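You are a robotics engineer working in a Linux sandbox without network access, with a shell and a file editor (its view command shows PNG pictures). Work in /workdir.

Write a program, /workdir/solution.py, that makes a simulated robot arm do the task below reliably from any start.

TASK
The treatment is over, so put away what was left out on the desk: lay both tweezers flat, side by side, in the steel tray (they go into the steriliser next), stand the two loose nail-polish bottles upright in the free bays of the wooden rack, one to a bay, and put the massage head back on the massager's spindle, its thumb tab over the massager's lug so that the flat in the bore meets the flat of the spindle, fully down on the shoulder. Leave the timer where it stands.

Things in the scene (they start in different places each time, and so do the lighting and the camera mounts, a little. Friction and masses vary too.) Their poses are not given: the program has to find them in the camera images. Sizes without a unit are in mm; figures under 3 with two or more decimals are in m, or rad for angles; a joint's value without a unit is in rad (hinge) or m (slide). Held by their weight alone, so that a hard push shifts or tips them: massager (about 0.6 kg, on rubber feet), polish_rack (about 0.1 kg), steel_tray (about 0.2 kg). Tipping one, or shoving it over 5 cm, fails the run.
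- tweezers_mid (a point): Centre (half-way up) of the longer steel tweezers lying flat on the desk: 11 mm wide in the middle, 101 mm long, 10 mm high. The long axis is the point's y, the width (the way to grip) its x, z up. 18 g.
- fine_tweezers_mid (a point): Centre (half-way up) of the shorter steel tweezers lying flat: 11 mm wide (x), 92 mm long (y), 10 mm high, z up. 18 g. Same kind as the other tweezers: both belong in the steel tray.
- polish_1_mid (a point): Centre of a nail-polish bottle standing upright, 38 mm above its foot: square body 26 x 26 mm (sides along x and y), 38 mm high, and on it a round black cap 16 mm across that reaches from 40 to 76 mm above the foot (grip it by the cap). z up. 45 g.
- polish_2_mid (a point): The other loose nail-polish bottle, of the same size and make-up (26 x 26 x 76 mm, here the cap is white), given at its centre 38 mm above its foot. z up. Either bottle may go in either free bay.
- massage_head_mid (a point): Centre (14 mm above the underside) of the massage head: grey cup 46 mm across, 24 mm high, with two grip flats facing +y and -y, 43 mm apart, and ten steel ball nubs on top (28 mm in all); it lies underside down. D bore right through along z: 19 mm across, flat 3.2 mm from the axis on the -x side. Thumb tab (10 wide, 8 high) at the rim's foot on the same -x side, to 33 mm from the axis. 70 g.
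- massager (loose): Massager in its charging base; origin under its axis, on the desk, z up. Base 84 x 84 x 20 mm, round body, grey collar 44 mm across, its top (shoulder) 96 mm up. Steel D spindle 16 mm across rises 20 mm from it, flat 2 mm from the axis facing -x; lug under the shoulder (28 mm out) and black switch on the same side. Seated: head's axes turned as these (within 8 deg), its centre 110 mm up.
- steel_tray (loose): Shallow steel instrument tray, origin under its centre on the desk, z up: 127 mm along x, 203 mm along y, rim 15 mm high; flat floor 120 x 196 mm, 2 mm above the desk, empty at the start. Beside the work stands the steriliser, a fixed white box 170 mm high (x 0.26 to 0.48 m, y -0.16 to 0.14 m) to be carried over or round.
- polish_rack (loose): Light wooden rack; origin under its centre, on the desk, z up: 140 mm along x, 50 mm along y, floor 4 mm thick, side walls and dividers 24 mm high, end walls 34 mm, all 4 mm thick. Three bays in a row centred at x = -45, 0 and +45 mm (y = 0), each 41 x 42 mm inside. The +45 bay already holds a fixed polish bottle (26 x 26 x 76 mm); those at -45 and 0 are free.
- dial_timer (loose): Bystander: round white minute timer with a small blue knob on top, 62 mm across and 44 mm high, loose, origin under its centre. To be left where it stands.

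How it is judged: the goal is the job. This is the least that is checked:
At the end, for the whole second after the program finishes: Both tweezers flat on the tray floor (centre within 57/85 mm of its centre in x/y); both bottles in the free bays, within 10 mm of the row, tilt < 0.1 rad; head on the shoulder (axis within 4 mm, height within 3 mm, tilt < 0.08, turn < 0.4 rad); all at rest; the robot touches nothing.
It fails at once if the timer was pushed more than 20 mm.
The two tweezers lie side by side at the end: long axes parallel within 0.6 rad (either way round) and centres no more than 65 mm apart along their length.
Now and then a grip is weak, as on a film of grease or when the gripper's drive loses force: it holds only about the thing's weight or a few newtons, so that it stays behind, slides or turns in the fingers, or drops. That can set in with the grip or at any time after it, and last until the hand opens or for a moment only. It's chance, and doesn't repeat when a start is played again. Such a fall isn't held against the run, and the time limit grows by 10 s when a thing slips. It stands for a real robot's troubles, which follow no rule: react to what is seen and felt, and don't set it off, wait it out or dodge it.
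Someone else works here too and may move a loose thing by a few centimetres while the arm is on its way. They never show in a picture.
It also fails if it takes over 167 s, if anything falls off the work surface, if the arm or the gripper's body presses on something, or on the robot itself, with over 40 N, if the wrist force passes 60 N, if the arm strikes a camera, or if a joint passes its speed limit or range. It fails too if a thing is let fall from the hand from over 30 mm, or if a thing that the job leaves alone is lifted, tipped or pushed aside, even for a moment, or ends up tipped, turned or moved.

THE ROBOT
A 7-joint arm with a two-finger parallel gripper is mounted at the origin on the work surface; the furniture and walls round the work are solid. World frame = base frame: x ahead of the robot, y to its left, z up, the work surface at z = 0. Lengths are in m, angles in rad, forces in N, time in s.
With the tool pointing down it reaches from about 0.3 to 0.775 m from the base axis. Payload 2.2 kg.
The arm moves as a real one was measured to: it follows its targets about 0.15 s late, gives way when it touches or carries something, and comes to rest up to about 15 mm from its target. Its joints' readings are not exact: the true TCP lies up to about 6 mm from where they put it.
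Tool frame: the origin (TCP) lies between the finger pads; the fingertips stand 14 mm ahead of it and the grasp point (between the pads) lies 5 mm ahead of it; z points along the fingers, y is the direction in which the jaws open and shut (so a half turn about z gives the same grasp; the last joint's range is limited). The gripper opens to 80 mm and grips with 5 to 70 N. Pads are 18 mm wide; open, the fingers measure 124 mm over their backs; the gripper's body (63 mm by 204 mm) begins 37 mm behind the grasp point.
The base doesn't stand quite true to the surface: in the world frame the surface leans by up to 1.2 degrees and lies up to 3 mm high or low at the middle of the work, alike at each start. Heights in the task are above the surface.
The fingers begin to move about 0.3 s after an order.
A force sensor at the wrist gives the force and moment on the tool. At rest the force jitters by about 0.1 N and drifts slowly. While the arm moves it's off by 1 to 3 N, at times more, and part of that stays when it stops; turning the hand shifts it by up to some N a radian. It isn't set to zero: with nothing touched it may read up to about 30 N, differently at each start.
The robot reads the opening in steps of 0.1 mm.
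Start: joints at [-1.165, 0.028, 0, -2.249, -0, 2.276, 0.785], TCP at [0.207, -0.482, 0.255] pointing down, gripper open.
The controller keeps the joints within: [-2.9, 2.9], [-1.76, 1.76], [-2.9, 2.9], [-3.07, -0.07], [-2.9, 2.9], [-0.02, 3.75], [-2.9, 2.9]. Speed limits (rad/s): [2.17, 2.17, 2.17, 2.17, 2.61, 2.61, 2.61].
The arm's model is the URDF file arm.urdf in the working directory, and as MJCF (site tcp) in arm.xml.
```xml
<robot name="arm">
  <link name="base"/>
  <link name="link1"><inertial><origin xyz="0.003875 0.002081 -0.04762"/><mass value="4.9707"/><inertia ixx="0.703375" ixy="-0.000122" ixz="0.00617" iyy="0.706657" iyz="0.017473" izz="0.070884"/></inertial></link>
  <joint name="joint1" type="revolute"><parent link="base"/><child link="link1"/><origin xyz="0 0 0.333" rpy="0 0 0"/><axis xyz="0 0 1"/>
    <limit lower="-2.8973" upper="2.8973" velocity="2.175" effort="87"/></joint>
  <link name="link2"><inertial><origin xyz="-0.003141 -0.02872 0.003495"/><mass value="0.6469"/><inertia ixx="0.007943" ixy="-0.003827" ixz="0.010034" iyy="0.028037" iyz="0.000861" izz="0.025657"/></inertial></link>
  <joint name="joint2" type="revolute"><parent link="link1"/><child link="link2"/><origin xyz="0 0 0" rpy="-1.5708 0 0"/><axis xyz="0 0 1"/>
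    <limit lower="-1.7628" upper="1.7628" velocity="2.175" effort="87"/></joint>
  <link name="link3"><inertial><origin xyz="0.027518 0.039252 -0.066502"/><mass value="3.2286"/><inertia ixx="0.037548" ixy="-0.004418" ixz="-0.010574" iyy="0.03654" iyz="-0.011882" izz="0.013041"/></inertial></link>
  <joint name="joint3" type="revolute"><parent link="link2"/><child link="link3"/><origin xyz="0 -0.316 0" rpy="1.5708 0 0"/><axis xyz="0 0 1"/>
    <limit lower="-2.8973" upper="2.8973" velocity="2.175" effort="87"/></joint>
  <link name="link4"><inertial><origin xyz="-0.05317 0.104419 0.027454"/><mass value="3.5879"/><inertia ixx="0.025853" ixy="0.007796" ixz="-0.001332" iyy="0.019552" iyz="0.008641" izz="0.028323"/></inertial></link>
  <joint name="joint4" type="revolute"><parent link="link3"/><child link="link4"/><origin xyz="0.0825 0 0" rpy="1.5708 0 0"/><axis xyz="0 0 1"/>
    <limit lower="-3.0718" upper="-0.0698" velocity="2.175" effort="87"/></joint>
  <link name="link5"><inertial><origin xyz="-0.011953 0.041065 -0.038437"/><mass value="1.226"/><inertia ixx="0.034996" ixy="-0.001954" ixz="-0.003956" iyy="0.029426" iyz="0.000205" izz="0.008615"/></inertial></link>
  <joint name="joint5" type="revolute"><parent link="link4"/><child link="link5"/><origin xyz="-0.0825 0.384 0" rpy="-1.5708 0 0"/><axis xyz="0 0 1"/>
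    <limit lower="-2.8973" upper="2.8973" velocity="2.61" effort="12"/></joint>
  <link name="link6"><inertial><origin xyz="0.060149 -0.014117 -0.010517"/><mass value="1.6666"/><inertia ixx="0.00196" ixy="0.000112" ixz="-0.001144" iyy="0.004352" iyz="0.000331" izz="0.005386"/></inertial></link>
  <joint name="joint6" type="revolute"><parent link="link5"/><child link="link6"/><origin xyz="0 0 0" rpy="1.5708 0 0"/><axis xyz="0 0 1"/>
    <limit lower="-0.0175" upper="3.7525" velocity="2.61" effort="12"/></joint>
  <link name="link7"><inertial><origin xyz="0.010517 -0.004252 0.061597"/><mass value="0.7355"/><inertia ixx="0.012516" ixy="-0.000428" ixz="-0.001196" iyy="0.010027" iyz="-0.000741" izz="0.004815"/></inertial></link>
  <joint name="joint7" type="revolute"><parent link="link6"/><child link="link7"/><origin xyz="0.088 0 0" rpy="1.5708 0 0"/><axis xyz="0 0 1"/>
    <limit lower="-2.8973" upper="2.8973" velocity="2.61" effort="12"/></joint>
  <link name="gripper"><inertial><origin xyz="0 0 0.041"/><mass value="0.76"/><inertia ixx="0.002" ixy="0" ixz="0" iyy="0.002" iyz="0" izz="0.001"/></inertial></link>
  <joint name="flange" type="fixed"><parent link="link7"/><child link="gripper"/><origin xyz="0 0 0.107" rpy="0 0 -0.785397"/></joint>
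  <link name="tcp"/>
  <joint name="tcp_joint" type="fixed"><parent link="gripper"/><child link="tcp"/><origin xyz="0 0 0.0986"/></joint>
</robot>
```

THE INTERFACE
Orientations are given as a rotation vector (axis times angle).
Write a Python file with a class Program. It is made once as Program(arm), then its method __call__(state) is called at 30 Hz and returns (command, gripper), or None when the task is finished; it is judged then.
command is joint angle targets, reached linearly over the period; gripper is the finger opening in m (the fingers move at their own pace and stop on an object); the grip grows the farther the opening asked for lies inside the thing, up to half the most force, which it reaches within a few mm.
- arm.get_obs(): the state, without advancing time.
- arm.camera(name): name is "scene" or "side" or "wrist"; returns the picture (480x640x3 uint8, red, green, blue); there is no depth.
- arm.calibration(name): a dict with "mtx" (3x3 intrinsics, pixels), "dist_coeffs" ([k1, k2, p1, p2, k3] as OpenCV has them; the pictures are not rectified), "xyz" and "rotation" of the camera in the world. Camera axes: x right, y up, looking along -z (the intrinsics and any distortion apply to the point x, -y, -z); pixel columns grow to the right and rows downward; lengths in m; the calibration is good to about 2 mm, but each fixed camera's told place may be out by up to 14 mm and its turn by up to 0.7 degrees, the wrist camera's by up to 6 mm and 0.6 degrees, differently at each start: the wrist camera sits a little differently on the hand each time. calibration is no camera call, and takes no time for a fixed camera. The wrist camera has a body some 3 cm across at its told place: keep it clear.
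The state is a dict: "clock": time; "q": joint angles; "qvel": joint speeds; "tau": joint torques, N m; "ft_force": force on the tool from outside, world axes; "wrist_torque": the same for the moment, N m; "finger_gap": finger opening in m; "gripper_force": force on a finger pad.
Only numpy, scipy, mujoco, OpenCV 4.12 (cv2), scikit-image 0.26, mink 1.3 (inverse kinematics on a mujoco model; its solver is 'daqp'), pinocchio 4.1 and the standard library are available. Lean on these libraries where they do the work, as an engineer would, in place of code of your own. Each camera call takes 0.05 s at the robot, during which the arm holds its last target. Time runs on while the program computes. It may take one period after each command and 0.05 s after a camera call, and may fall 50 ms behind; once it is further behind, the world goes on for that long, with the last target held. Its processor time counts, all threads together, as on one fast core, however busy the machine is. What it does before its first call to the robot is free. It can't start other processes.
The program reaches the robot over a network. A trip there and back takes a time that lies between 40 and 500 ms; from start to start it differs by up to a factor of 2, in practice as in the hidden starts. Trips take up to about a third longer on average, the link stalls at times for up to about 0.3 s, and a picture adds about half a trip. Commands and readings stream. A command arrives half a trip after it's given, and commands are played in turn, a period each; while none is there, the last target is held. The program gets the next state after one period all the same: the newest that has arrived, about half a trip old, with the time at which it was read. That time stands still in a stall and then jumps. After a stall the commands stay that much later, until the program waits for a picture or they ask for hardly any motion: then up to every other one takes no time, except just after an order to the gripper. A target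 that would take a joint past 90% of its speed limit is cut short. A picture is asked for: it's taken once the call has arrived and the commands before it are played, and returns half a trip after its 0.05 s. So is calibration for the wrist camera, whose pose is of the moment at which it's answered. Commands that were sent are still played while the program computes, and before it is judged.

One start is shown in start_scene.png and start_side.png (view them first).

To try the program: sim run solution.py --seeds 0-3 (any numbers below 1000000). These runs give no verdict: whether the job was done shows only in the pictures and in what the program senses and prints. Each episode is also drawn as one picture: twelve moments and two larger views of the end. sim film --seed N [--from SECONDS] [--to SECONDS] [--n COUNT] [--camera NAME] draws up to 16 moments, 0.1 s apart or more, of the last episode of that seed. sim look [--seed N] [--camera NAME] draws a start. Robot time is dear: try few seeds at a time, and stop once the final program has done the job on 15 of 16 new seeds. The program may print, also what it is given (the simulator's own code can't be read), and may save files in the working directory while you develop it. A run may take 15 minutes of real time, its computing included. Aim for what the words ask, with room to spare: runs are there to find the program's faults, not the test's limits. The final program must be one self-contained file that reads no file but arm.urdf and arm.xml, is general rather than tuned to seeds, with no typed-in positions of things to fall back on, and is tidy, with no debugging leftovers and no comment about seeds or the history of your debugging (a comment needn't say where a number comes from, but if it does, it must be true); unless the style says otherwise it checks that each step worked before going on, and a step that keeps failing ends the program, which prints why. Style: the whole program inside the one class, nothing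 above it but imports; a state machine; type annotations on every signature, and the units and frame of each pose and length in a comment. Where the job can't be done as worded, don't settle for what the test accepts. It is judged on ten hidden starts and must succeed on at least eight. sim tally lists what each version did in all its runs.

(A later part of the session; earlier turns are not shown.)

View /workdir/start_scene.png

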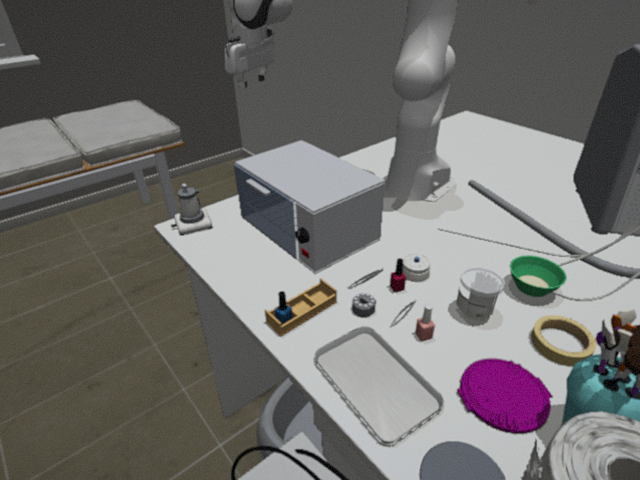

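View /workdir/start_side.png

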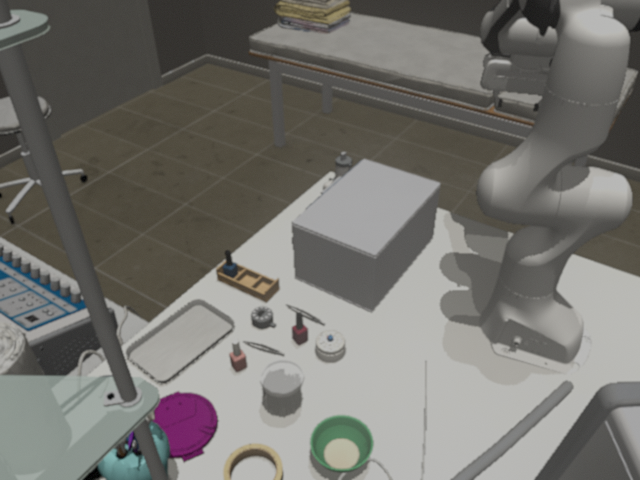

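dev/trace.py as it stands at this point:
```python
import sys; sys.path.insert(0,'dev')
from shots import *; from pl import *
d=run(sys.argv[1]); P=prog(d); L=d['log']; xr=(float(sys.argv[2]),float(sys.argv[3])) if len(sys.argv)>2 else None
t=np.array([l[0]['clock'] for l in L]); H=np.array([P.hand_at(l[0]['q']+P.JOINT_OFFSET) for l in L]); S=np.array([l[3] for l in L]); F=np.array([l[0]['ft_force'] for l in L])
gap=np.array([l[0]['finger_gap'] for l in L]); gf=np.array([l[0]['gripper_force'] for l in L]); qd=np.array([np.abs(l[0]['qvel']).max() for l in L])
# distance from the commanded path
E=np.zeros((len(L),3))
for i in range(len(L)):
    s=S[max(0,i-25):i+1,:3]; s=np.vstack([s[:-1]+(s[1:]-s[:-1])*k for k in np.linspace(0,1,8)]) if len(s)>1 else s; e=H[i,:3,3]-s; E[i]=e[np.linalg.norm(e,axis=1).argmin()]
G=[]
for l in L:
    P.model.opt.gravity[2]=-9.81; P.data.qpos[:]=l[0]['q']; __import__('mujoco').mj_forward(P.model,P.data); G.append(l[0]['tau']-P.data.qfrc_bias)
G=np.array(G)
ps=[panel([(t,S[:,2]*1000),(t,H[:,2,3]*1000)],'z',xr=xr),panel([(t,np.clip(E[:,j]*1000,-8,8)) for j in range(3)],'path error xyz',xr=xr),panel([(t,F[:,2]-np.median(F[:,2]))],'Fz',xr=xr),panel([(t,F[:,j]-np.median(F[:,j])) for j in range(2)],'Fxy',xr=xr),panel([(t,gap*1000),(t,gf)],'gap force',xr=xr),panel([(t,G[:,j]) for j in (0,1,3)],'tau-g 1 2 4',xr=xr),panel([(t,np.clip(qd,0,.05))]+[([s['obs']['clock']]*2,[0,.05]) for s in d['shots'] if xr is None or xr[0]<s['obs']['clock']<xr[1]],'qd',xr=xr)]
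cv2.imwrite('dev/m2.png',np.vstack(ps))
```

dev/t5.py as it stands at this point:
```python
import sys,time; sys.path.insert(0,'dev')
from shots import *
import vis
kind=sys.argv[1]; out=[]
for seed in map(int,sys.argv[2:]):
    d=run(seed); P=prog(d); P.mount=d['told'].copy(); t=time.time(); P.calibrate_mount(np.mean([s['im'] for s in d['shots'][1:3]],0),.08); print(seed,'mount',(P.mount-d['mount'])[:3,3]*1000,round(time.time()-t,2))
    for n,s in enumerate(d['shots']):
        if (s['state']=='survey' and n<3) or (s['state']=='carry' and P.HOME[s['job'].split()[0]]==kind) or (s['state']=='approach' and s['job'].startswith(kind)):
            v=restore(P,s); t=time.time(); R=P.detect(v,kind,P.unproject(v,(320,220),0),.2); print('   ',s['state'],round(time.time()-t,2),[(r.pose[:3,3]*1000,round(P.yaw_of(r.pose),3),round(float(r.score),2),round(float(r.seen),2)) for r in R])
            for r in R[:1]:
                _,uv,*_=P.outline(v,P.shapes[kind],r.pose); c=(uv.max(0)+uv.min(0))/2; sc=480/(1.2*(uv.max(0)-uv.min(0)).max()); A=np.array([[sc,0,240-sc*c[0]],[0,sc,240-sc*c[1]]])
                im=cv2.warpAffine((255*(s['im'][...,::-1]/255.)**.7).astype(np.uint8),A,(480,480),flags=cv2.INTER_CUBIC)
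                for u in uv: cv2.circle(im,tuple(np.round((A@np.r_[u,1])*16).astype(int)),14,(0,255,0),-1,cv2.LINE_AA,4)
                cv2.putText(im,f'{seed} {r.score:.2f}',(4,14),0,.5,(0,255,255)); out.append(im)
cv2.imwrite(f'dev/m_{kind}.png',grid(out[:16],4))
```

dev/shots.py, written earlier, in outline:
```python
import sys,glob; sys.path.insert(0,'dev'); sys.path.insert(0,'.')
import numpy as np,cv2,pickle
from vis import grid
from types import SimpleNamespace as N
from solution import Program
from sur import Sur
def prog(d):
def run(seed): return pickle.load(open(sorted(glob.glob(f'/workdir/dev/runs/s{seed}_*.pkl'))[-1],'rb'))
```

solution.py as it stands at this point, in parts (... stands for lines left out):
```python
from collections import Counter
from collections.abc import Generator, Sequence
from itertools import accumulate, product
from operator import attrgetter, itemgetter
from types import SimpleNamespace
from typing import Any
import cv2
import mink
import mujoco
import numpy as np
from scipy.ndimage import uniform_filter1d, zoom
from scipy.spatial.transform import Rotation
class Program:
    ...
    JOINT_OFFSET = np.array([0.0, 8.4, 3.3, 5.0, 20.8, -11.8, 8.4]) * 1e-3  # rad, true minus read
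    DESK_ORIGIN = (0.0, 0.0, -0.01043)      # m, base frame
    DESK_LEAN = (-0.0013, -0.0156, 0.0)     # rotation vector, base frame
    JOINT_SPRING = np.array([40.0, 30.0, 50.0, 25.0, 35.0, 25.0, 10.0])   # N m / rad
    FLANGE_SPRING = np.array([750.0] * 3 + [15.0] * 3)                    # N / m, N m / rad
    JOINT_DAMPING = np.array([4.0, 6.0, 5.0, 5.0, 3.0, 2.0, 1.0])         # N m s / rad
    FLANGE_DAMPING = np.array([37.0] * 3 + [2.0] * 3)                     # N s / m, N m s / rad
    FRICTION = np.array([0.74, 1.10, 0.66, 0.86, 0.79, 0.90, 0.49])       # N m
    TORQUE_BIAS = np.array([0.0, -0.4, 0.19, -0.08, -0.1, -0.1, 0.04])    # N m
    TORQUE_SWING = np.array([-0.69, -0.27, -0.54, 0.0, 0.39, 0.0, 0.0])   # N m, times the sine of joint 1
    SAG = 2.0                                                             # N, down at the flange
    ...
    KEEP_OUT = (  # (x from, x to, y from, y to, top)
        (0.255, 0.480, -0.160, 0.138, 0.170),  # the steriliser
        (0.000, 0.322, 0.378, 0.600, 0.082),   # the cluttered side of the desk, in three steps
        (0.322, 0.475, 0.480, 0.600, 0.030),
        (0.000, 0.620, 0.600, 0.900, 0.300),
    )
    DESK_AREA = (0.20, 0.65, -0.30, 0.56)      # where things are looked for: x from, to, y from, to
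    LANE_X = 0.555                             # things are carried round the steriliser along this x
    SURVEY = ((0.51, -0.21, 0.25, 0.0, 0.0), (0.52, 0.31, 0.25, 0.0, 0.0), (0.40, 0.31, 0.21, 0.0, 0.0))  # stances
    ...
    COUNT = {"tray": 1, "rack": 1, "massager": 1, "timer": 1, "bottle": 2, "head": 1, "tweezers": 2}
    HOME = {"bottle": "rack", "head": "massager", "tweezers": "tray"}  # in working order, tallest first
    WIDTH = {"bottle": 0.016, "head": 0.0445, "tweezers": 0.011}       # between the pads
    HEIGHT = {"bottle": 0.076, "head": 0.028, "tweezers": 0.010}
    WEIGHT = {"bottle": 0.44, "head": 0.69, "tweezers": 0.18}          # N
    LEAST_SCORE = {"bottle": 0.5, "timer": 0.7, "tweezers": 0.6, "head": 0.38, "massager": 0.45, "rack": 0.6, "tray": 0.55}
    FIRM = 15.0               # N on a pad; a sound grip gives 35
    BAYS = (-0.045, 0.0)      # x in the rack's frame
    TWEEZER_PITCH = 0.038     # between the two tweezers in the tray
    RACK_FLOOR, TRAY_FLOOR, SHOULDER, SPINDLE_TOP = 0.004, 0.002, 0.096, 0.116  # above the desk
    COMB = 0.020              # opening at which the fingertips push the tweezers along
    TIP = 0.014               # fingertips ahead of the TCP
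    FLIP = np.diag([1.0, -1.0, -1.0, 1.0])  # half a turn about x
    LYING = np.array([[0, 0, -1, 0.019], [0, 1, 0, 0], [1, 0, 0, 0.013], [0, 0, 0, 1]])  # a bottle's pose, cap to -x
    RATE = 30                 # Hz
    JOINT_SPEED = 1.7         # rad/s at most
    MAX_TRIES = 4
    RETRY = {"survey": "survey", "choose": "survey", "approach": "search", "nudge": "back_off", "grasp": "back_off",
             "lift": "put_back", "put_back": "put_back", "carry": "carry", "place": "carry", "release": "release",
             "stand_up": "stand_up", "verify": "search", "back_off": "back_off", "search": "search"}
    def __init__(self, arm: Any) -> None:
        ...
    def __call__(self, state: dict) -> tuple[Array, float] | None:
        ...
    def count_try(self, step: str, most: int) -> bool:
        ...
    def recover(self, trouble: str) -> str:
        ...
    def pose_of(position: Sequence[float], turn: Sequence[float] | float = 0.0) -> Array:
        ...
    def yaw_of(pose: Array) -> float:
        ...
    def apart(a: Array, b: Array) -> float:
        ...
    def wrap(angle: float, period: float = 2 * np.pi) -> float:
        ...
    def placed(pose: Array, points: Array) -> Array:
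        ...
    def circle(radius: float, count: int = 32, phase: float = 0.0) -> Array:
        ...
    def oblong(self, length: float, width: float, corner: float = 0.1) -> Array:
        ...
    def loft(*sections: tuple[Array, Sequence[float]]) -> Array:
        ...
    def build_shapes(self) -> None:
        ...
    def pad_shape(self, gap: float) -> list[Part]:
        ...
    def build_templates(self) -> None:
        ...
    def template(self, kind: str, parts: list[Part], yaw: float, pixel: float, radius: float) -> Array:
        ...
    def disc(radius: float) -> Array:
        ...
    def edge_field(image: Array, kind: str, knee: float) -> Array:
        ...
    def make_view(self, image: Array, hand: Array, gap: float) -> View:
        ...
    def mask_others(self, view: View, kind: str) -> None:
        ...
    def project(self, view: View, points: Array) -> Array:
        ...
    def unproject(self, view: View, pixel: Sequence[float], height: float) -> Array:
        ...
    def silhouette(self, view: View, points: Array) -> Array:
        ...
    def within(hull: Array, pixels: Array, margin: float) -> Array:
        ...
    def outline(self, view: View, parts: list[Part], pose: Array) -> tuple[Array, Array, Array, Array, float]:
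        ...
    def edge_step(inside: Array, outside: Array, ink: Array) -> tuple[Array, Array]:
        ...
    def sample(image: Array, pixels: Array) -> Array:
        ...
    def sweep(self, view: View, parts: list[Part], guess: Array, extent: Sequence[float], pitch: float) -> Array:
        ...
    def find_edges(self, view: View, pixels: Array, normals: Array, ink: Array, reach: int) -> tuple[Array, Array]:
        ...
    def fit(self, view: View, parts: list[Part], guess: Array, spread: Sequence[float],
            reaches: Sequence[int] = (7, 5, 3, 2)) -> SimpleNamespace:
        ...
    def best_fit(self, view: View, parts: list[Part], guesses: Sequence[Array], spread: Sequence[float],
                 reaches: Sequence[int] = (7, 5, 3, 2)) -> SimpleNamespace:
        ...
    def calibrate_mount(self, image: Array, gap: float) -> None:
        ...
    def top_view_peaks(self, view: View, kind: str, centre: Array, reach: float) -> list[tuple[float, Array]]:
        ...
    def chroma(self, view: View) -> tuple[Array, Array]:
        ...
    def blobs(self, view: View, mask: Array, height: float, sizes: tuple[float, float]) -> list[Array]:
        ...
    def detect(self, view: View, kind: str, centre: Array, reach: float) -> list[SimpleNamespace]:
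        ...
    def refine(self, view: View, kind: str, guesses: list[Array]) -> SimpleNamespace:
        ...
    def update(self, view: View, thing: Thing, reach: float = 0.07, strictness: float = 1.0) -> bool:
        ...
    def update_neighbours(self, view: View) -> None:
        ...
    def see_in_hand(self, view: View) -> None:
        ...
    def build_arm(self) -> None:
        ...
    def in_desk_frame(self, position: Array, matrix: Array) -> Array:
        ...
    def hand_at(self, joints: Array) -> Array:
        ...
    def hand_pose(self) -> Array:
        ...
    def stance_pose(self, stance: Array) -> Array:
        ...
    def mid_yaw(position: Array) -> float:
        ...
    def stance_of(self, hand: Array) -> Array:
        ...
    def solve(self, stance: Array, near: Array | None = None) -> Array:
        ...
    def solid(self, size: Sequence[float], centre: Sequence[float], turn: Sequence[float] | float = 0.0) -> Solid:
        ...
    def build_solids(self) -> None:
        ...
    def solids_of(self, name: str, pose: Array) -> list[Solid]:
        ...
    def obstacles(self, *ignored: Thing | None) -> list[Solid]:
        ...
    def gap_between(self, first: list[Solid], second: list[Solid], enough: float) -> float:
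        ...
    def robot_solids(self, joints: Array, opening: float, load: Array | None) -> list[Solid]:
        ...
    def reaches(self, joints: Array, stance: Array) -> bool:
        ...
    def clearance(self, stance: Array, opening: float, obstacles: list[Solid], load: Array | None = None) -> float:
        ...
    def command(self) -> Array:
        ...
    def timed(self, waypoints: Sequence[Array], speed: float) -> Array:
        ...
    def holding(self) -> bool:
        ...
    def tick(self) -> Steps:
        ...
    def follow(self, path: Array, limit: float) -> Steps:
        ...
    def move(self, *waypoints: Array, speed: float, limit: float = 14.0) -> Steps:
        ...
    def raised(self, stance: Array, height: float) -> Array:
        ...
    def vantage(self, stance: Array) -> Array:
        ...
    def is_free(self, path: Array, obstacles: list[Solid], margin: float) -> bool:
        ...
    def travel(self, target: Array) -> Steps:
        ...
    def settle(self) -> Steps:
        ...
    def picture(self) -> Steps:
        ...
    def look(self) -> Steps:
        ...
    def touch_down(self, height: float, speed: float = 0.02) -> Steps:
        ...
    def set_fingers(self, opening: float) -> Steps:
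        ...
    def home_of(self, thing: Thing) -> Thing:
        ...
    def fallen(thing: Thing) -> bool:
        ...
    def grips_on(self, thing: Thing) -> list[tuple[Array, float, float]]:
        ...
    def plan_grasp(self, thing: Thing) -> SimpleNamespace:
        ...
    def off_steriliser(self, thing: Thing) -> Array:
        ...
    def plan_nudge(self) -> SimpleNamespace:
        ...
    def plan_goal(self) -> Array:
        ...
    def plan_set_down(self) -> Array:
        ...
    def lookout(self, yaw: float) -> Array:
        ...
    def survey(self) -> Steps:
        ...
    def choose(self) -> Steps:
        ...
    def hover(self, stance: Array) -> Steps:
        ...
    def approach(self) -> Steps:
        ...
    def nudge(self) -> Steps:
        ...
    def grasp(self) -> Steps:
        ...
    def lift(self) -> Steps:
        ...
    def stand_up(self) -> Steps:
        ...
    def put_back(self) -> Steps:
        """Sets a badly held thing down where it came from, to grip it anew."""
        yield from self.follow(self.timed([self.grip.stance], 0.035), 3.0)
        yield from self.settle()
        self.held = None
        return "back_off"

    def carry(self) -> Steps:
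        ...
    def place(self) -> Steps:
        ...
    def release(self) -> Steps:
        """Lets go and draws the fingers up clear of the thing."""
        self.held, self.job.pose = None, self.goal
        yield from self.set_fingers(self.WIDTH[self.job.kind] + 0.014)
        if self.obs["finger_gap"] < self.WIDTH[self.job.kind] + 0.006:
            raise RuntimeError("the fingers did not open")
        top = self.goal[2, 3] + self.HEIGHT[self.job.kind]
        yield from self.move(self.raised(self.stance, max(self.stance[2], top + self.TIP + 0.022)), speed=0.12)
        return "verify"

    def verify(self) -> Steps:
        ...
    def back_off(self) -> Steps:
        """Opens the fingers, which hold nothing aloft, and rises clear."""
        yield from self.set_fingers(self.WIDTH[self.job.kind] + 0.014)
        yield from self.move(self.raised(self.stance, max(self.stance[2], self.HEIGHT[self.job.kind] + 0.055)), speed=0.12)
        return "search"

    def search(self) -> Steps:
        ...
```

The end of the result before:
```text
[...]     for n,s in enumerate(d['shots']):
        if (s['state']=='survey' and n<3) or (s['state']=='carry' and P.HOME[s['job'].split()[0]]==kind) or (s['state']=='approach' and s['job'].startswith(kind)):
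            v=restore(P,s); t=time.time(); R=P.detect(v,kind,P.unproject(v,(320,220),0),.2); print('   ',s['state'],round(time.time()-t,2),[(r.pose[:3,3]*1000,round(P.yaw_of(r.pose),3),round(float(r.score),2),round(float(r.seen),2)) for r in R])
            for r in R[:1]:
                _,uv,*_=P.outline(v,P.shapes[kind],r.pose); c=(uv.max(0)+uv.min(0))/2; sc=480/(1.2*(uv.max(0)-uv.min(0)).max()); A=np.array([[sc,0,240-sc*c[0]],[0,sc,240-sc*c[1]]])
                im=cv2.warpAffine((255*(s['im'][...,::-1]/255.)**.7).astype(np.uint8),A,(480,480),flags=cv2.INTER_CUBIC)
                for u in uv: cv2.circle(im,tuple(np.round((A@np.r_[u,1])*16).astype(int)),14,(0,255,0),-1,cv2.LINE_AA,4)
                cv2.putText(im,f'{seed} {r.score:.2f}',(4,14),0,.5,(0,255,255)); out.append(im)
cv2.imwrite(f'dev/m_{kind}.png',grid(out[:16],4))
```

```bash
cd /workdir && export OMP_NUM_THREADS=1; python dev/trace.py 44 123 136; python dev/t5.py tray 44 43 42 41 40 5 6 7 8; sim film --seed 44 --from 125.6 --to 129.5 --n 12 --camera wrist
```

View /workdir/dev/m2.png

View /workdir/dev/m_tray.png

View /workdir/pics/part_4_44.png

```text
44 mount [-0.03  0.01 -0.03] 0.1
    survey 0.15 []
    survey 0.12 [(array([538.1 , 396.63,  -0.  ]), 0.119, 0.57, 1.0)]
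    survey 0.17 []
    carry 0.14 [(array([547.08, 396.65,   0.  ]), 0.121, 0.79, 0.66)]
    carry 0.14 [(array([544.25, 396.87,  -0.  ]), 0.119, 0.76, 0.66)]
43 mount [-0.02  0.   -0.03] 0.08
    survey 0.17 []
    survey 0.11 [(array([558.52, 388.84,  -0.  ]), 0.084, 0.84, 1.0)]
    survey 0.17 []
    carry 0.14 [(array([557.55, 391.6 ,  -0.  ]), 0.087, 0.9, 0.64)]
    carry 0.14 [(array([554.35, 391.31,  -0.  ]), 0.088, 0.9, 0.65)]
42 mount [-0.03  0.   -0.03] 0.06
    survey 0.14 []
    survey 0.11 [(array([560.44, 404.34,  -0.  ]), 0.056, 0.8, 1.0)]
    survey 0.16 []
    carry 0.14 [(array([559.91, 405.89,  -0.  ]), 0.055, 0.85, 0.66)]
    carry 0.14 [(array([557.2 , 405.82,  -0.  ]), 0.055, 0.89, 0.66)]
41 mount [-0.03  0.01 -0.02] 0.07
    survey 0.15 []
    survey 0.11 [(array([561.1 , 416.86,  -0.  ]), 0.085, 0.77, 1.0)]
    survey 0.16 []
    carry 0.14 [(array([563.86, 416.85,  -0.  ]), 0.084, 0.73, 0.65)]
    carry 0.14 [(array([560.89, 416.71,  -0.  ]), 0.085, 0.71, 0.65)]
40 mount [-0.02  0.01 -0.03] 0.09
    survey 0.16 []
    survey 0.11 [(array([557.64, 415.82,  -0.  ]), 3.041, 0.84, 1.0)]
    survey 0.15 []
    carry 0.12 [(array([558.82, 414.27,  -0.  ]), 3.041, 0.8, 0.67)]
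    carry 0.12 [(array([555.55, 414.69,  -0.  ]), 3.039, 0.78, 0.66)]
5 mount [-0.03  0.   -0.03] 0.08
    survey 0.15 []
    survey 0.12 [(array([560.6 , 419.65,  -0.  ]), -0.05, 0.77, 1.0)]
    survey 0.16 []
    carry 0.13 [(array([560.61, 421.59,  -0.  ]), 3.093, 0.88, 0.65)]
    carry 0.12 [(array([557.41, 421.93,  -0.  ]), -0.048, 0.89, 0.65)]
6 mount [-0.02  0.   -0.03] 0.08
    survey 0.19 []
    survey 0.13 [(array([554.04, 401.29,  -0.  ]), -0.023, 0.73, 1.0)]
    survey 0.17 []
    carry 0.14 [(array([555.13, 402.28,  -0.  ]), -0.026, 0.79, 0.66)]
    carry 0.16 [(array([551.96, 402.12,  -0.  ]), -0.025, 0.79, 0.66)]
7 mount [-0.03  0.01 -0.03] 0.08
    survey 0.15 []
    survey 0.11 [(array([554.68, 421.95,  -0.  ]), 3.085, 0.78, 1.0)]
    survey 0.16 []
    carry 0.14 [(array([556.73, 422.45,  -0.  ]), 3.086, 0.76, 0.66)]
    carry 0.14 [(array([553.61, 422.52,  -0.  ]), 3.084, 0.76, 0.66)]
8 mount [-0.03  0.01 -0.03] 0.09
    survey 0.14 []
    survey 0.11 [(array([550.19, 426.41,  -0.  ]), 0.076, 0.72, 1.0)]
    survey 0.16 []
    carry 0.13 [(array([551.22, 426.72,  -0.  ]), 0.073, 0.79, 0.66)]
    carry 0.12 [(array([548.39, 426.71,  -0.  ]), 0.072, 0.79, 0.66)]
picture: /workdir/pics/part_4_44.png
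```

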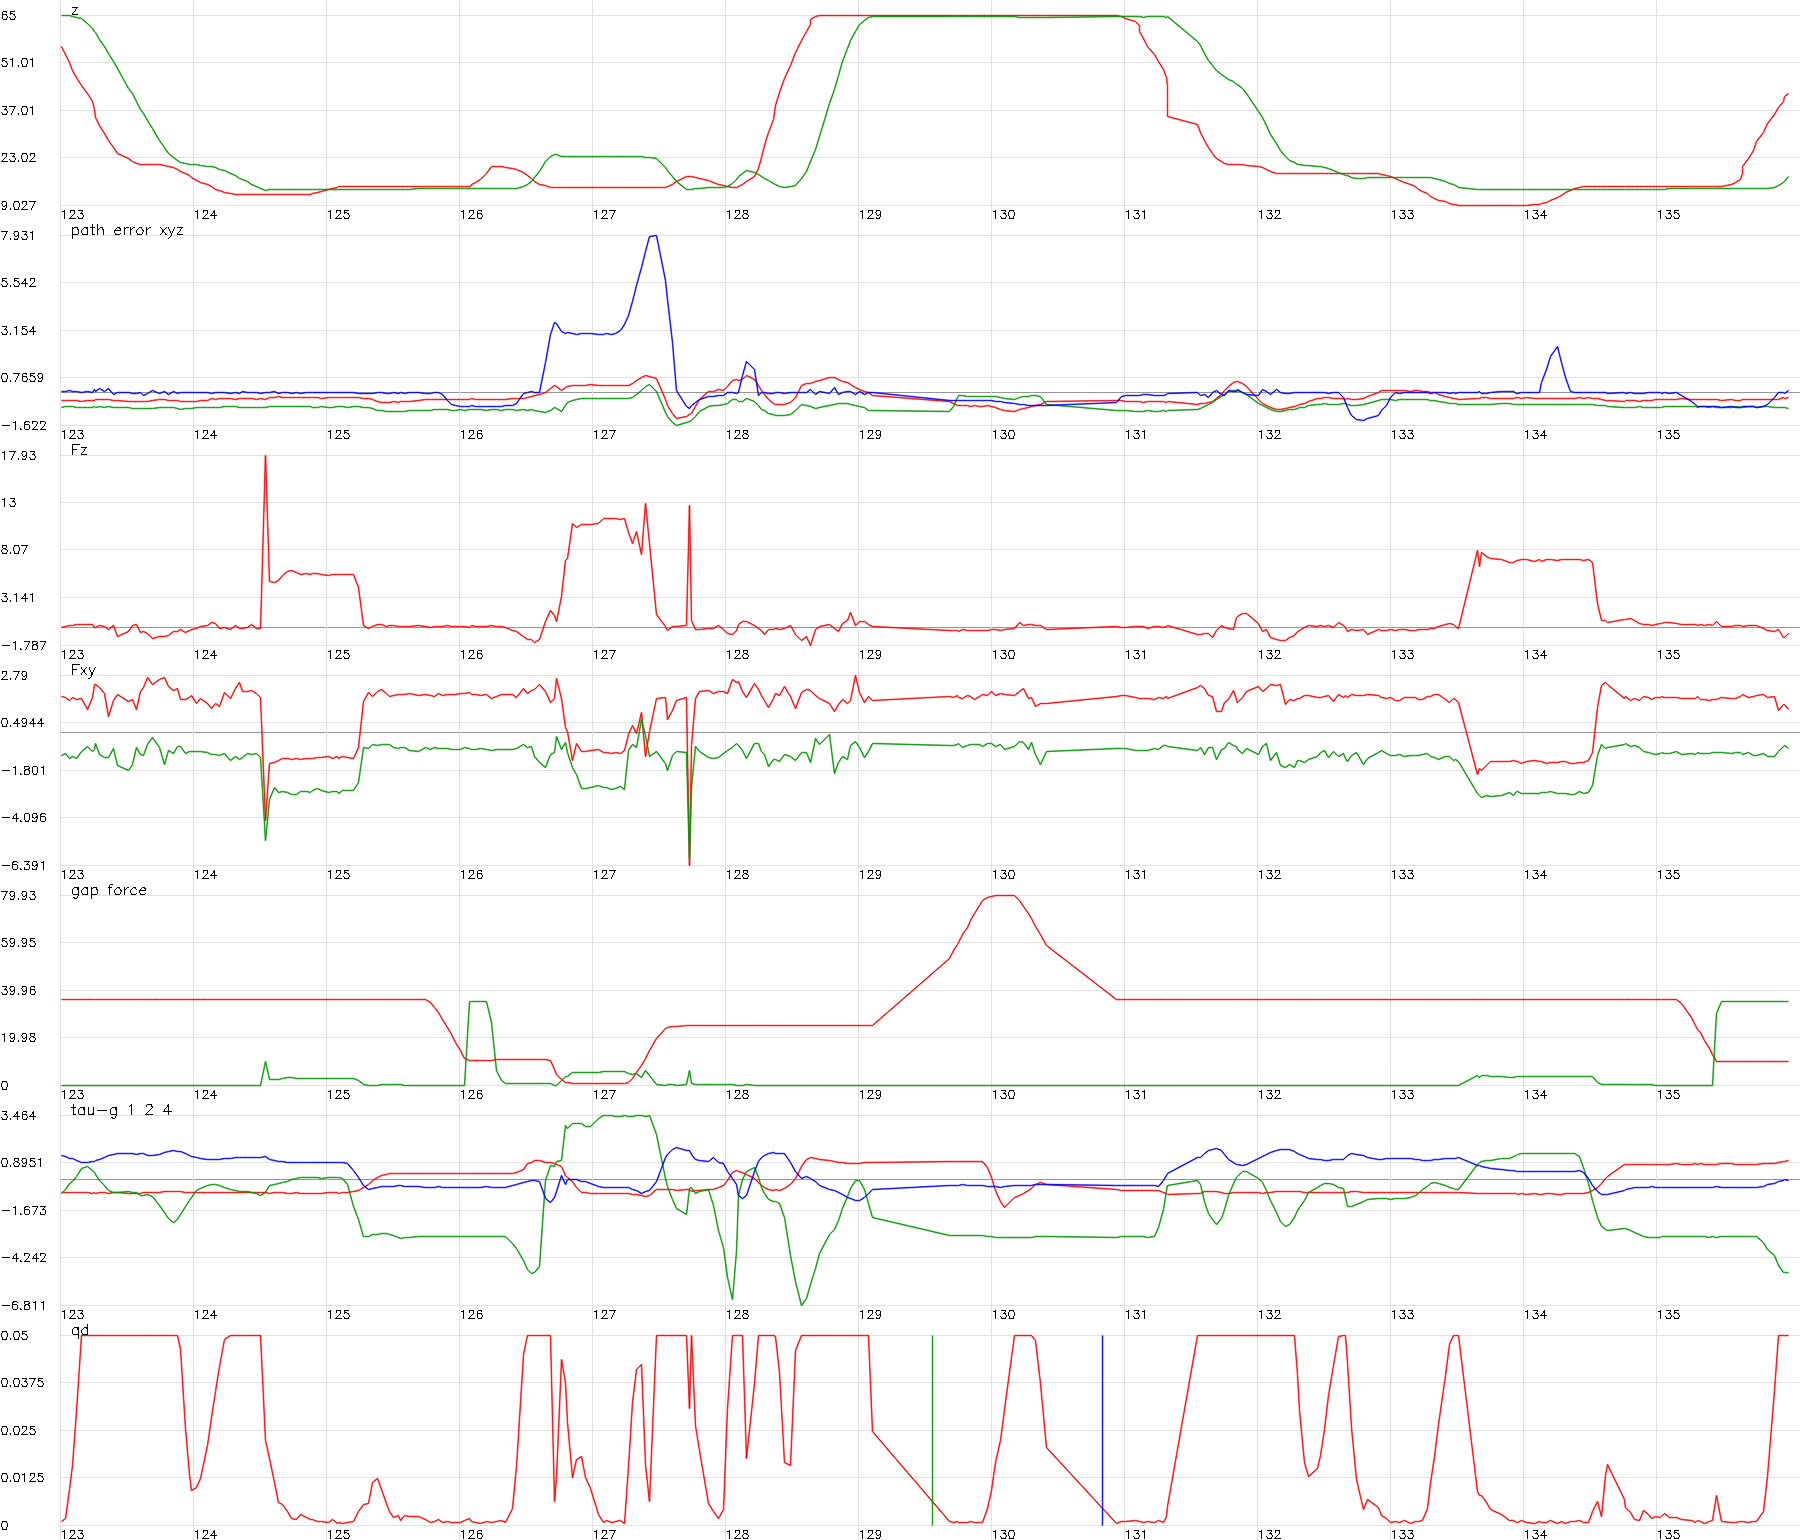

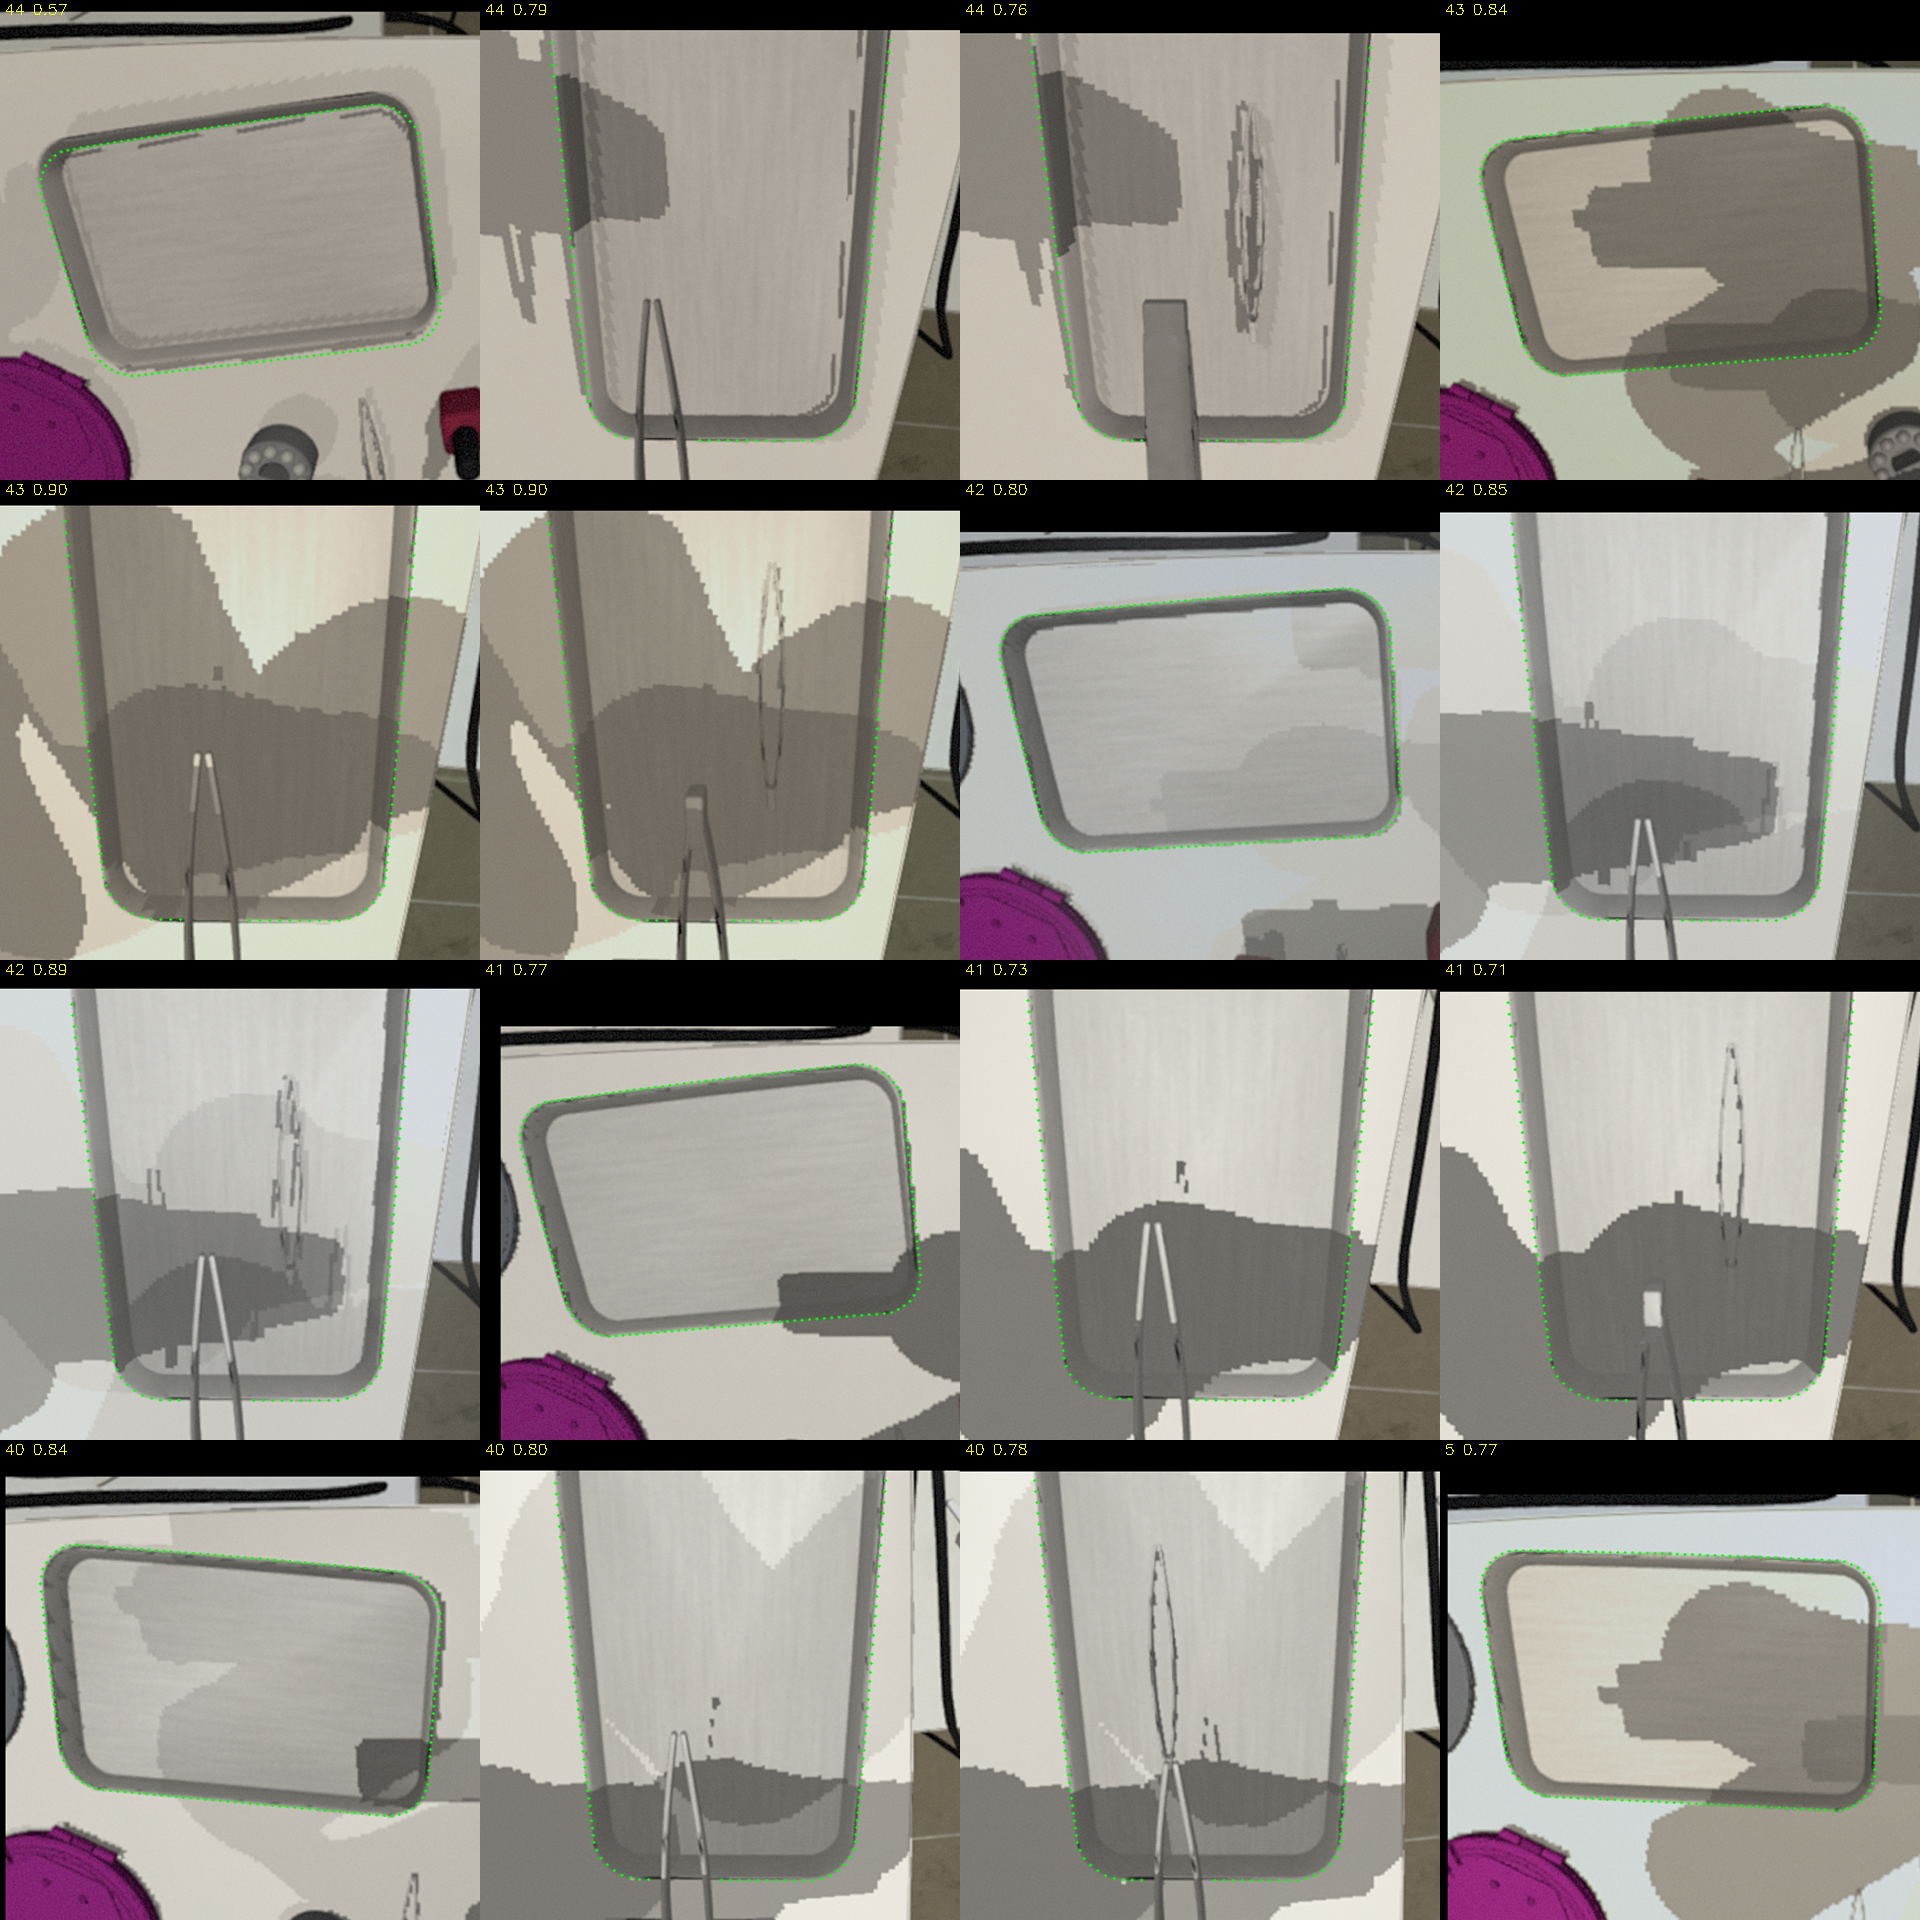

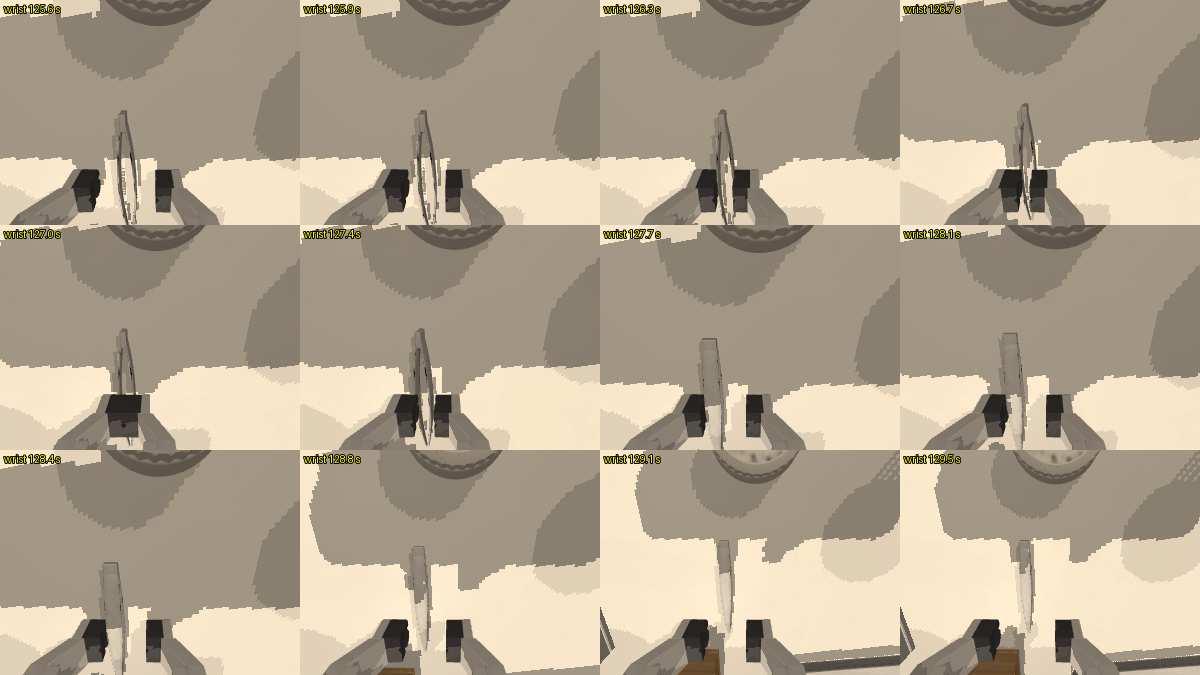

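```bash
cd /workdir && python - <<'E'
s=open('solution.py').read()
def rep(a,b,n=1):
    global s
    assert s.count(a)==n,(a,s.count(a)); s=s.replace(a,b)
rep('''        """Sets a badly held thing down where it came from, to grip it anew."""
''','''        """Sets a badly held thing down where it came from, to grip it anew."""
        yield from self.settle()  # if it has stayed behind, the fingers shut above it and must not come down
''')
rep('''        yield from self.set_fingers(self.WIDTH[self.job.kind] + 0.014)
        yield from self.move(self.raised(self.stance, max(self.stance[2], self.HEIGHT[self.job.kind] + 0.055)), speed=0.12)
''','''        if self.holding():  # shut fingers rise first, as opening them could sweep over the thing
            yield from self.set_fingers(self.WIDTH[self.job.kind] + 0.014)
        yield from self.move(self.raised(self.stance, max(self.stance[2], self.HEIGHT[self.job.kind] + 0.055)), speed=0.12)
''')
open('solution.py','w').write(s)
E
cat > dev/t9.py <<'E'
# score margins: true sightings against false ones, in all recorded survey and hover pictures
import sys; sys.path.insert(0,'dev')
from shots import *
from collections import defaultdict
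T,F=defaultdict(list),defaultdict(list)
for seed in sys.argv[1:]:
    d=run(seed); P=prog(d); P.LEAST_SCORE=dict.fromkeys(P.LEAST_SCORE,0.0); truth=d['shots'][3]['things']
    for n,s in enumerate(d['shots'][:3]):
        v=restore(P,s)
        for kind in P.COUNT:
            P.things=[N(**t) for t in truth if list(P.COUNT).index(t['kind'])<list(P.COUNT).index(kind)]
            for r in P.detect(v,kind,P.unproject(v,(320,220),0),.22):
                ok=any(t['kind']==kind and P.apart(t['pose'],r.pose)<.02 for t in truth)
                (T if ok else F)[kind,n].append(round(float(r.score),2))
    for s in d['shots'][3:]:
        if s['state'] in('approach','verify','search') and s['job'].startswith('bottle'):
            v=restore(P,s); P.state='search'
            for r in P.detect(v,'bottle',P.job.pose[:3,3],.45): (T if r.pose[2,2]>.5 else F)['lying?',0].append((seed,round(s['obs']['clock']),round(float(r.score),2)) if r.pose[2,2]<.5 else round(float(r.score),2))
            P.state='survey'
for k in sorted(set(T)|set(F)): print(k,'true',len(T[k]),sorted(T[k])[:5],'false',sorted(F[k])[::-1][:12])
E
OMP_NUM_THREADS=1 python dev/t9.py 0 5 6 7 8 40 41 42 43 44
```

```text
('bottle', 1) true 20 [0.69, 0.73, 0.73, 0.73, 0.74] false []
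('bottle', 2) true 20 [0.65, 0.7, 0.72, 0.73, 0.74] false []
('head', 0) true 0 [] false [0.34, 0.31, 0.3, 0.3, 0.18, 0.18, 0.18, 0.18, 0.15, 0.09]
('head', 1) true 9 [0.53, 0.55, 0.6, 0.61, 0.64] false [0.3]
('head', 2) true 9 [0.57, 0.58, 0.61, 0.61, 0.65] false [0.28]
('lying?', 0) true 71 [0.46, 0.46, 0.51, 0.52, 0.52] false [('44', 61, 0.29), ('44', 29, 0.74), ('44', 25, 0.7)]
('massager', 0) true 5 [0.66, 0.71, 0.72, 0.82, 0.82] false [0.23, 0.22, 0.2, 0.2, 0.16]
('massager', 1) true 5 [0.7, 0.72, 0.74, 0.78, 0.79] false [0.27, 0.25, 0.22, 0.2]
('massager', 2) true 0 [] false [0.27, 0.21, 0.2, 0.19, 0.18, 0.17, 0.17, 0.16]
('rack', 0) true 5 [0.9, 0.9, 0.94, 0.96, 0.97] false [0.14]
('rack', 1) true 5 [0.95, 0.95, 0.95, 0.97, 0.98] false [0.2, 0.16, 0.1]
('rack', 2) true 0 [] false [0.17, 0.13, 0.11]
('timer', 0) true 0 [] false [0.09]
('timer', 1) true 6 [1.0, 1.0, 1.0, 1.0, 1.0] false [0.09]
('timer', 2) true 10 [1.0, 1.0, 1.0, 1.0, 1.0] false []
('tray', 0) true 0 [] false [0.44, 0.41, 0.41, 0.36, 0.36, 0.35, 0.34, 0.34, 0.34, 0.33]
('tray', 1) true 10 [0.57, 0.72, 0.73, 0.77, 0.78] false []
('tray', 2) true 0 [] false [0.42, 0.34, 0.32, 0.3, 0.3, 0.29, 0.26]
('tweezers', 0) true 0 [] false [0.43, 0.33, 0.31, 0.3, 0.24, 0.23, 0.22, 0.22, 0.22, 0.22, 0.22, 0.21]
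('tweezers', 1) true 20 [0.77, 0.82, 0.86, 0.88, 0.91] false [0.79, 0.78, 0.78, 0.74, 0.71]
('tweezers', 2) true 20 [0.83, 0.86, 0.92, 0.94, 0.95] false []
```

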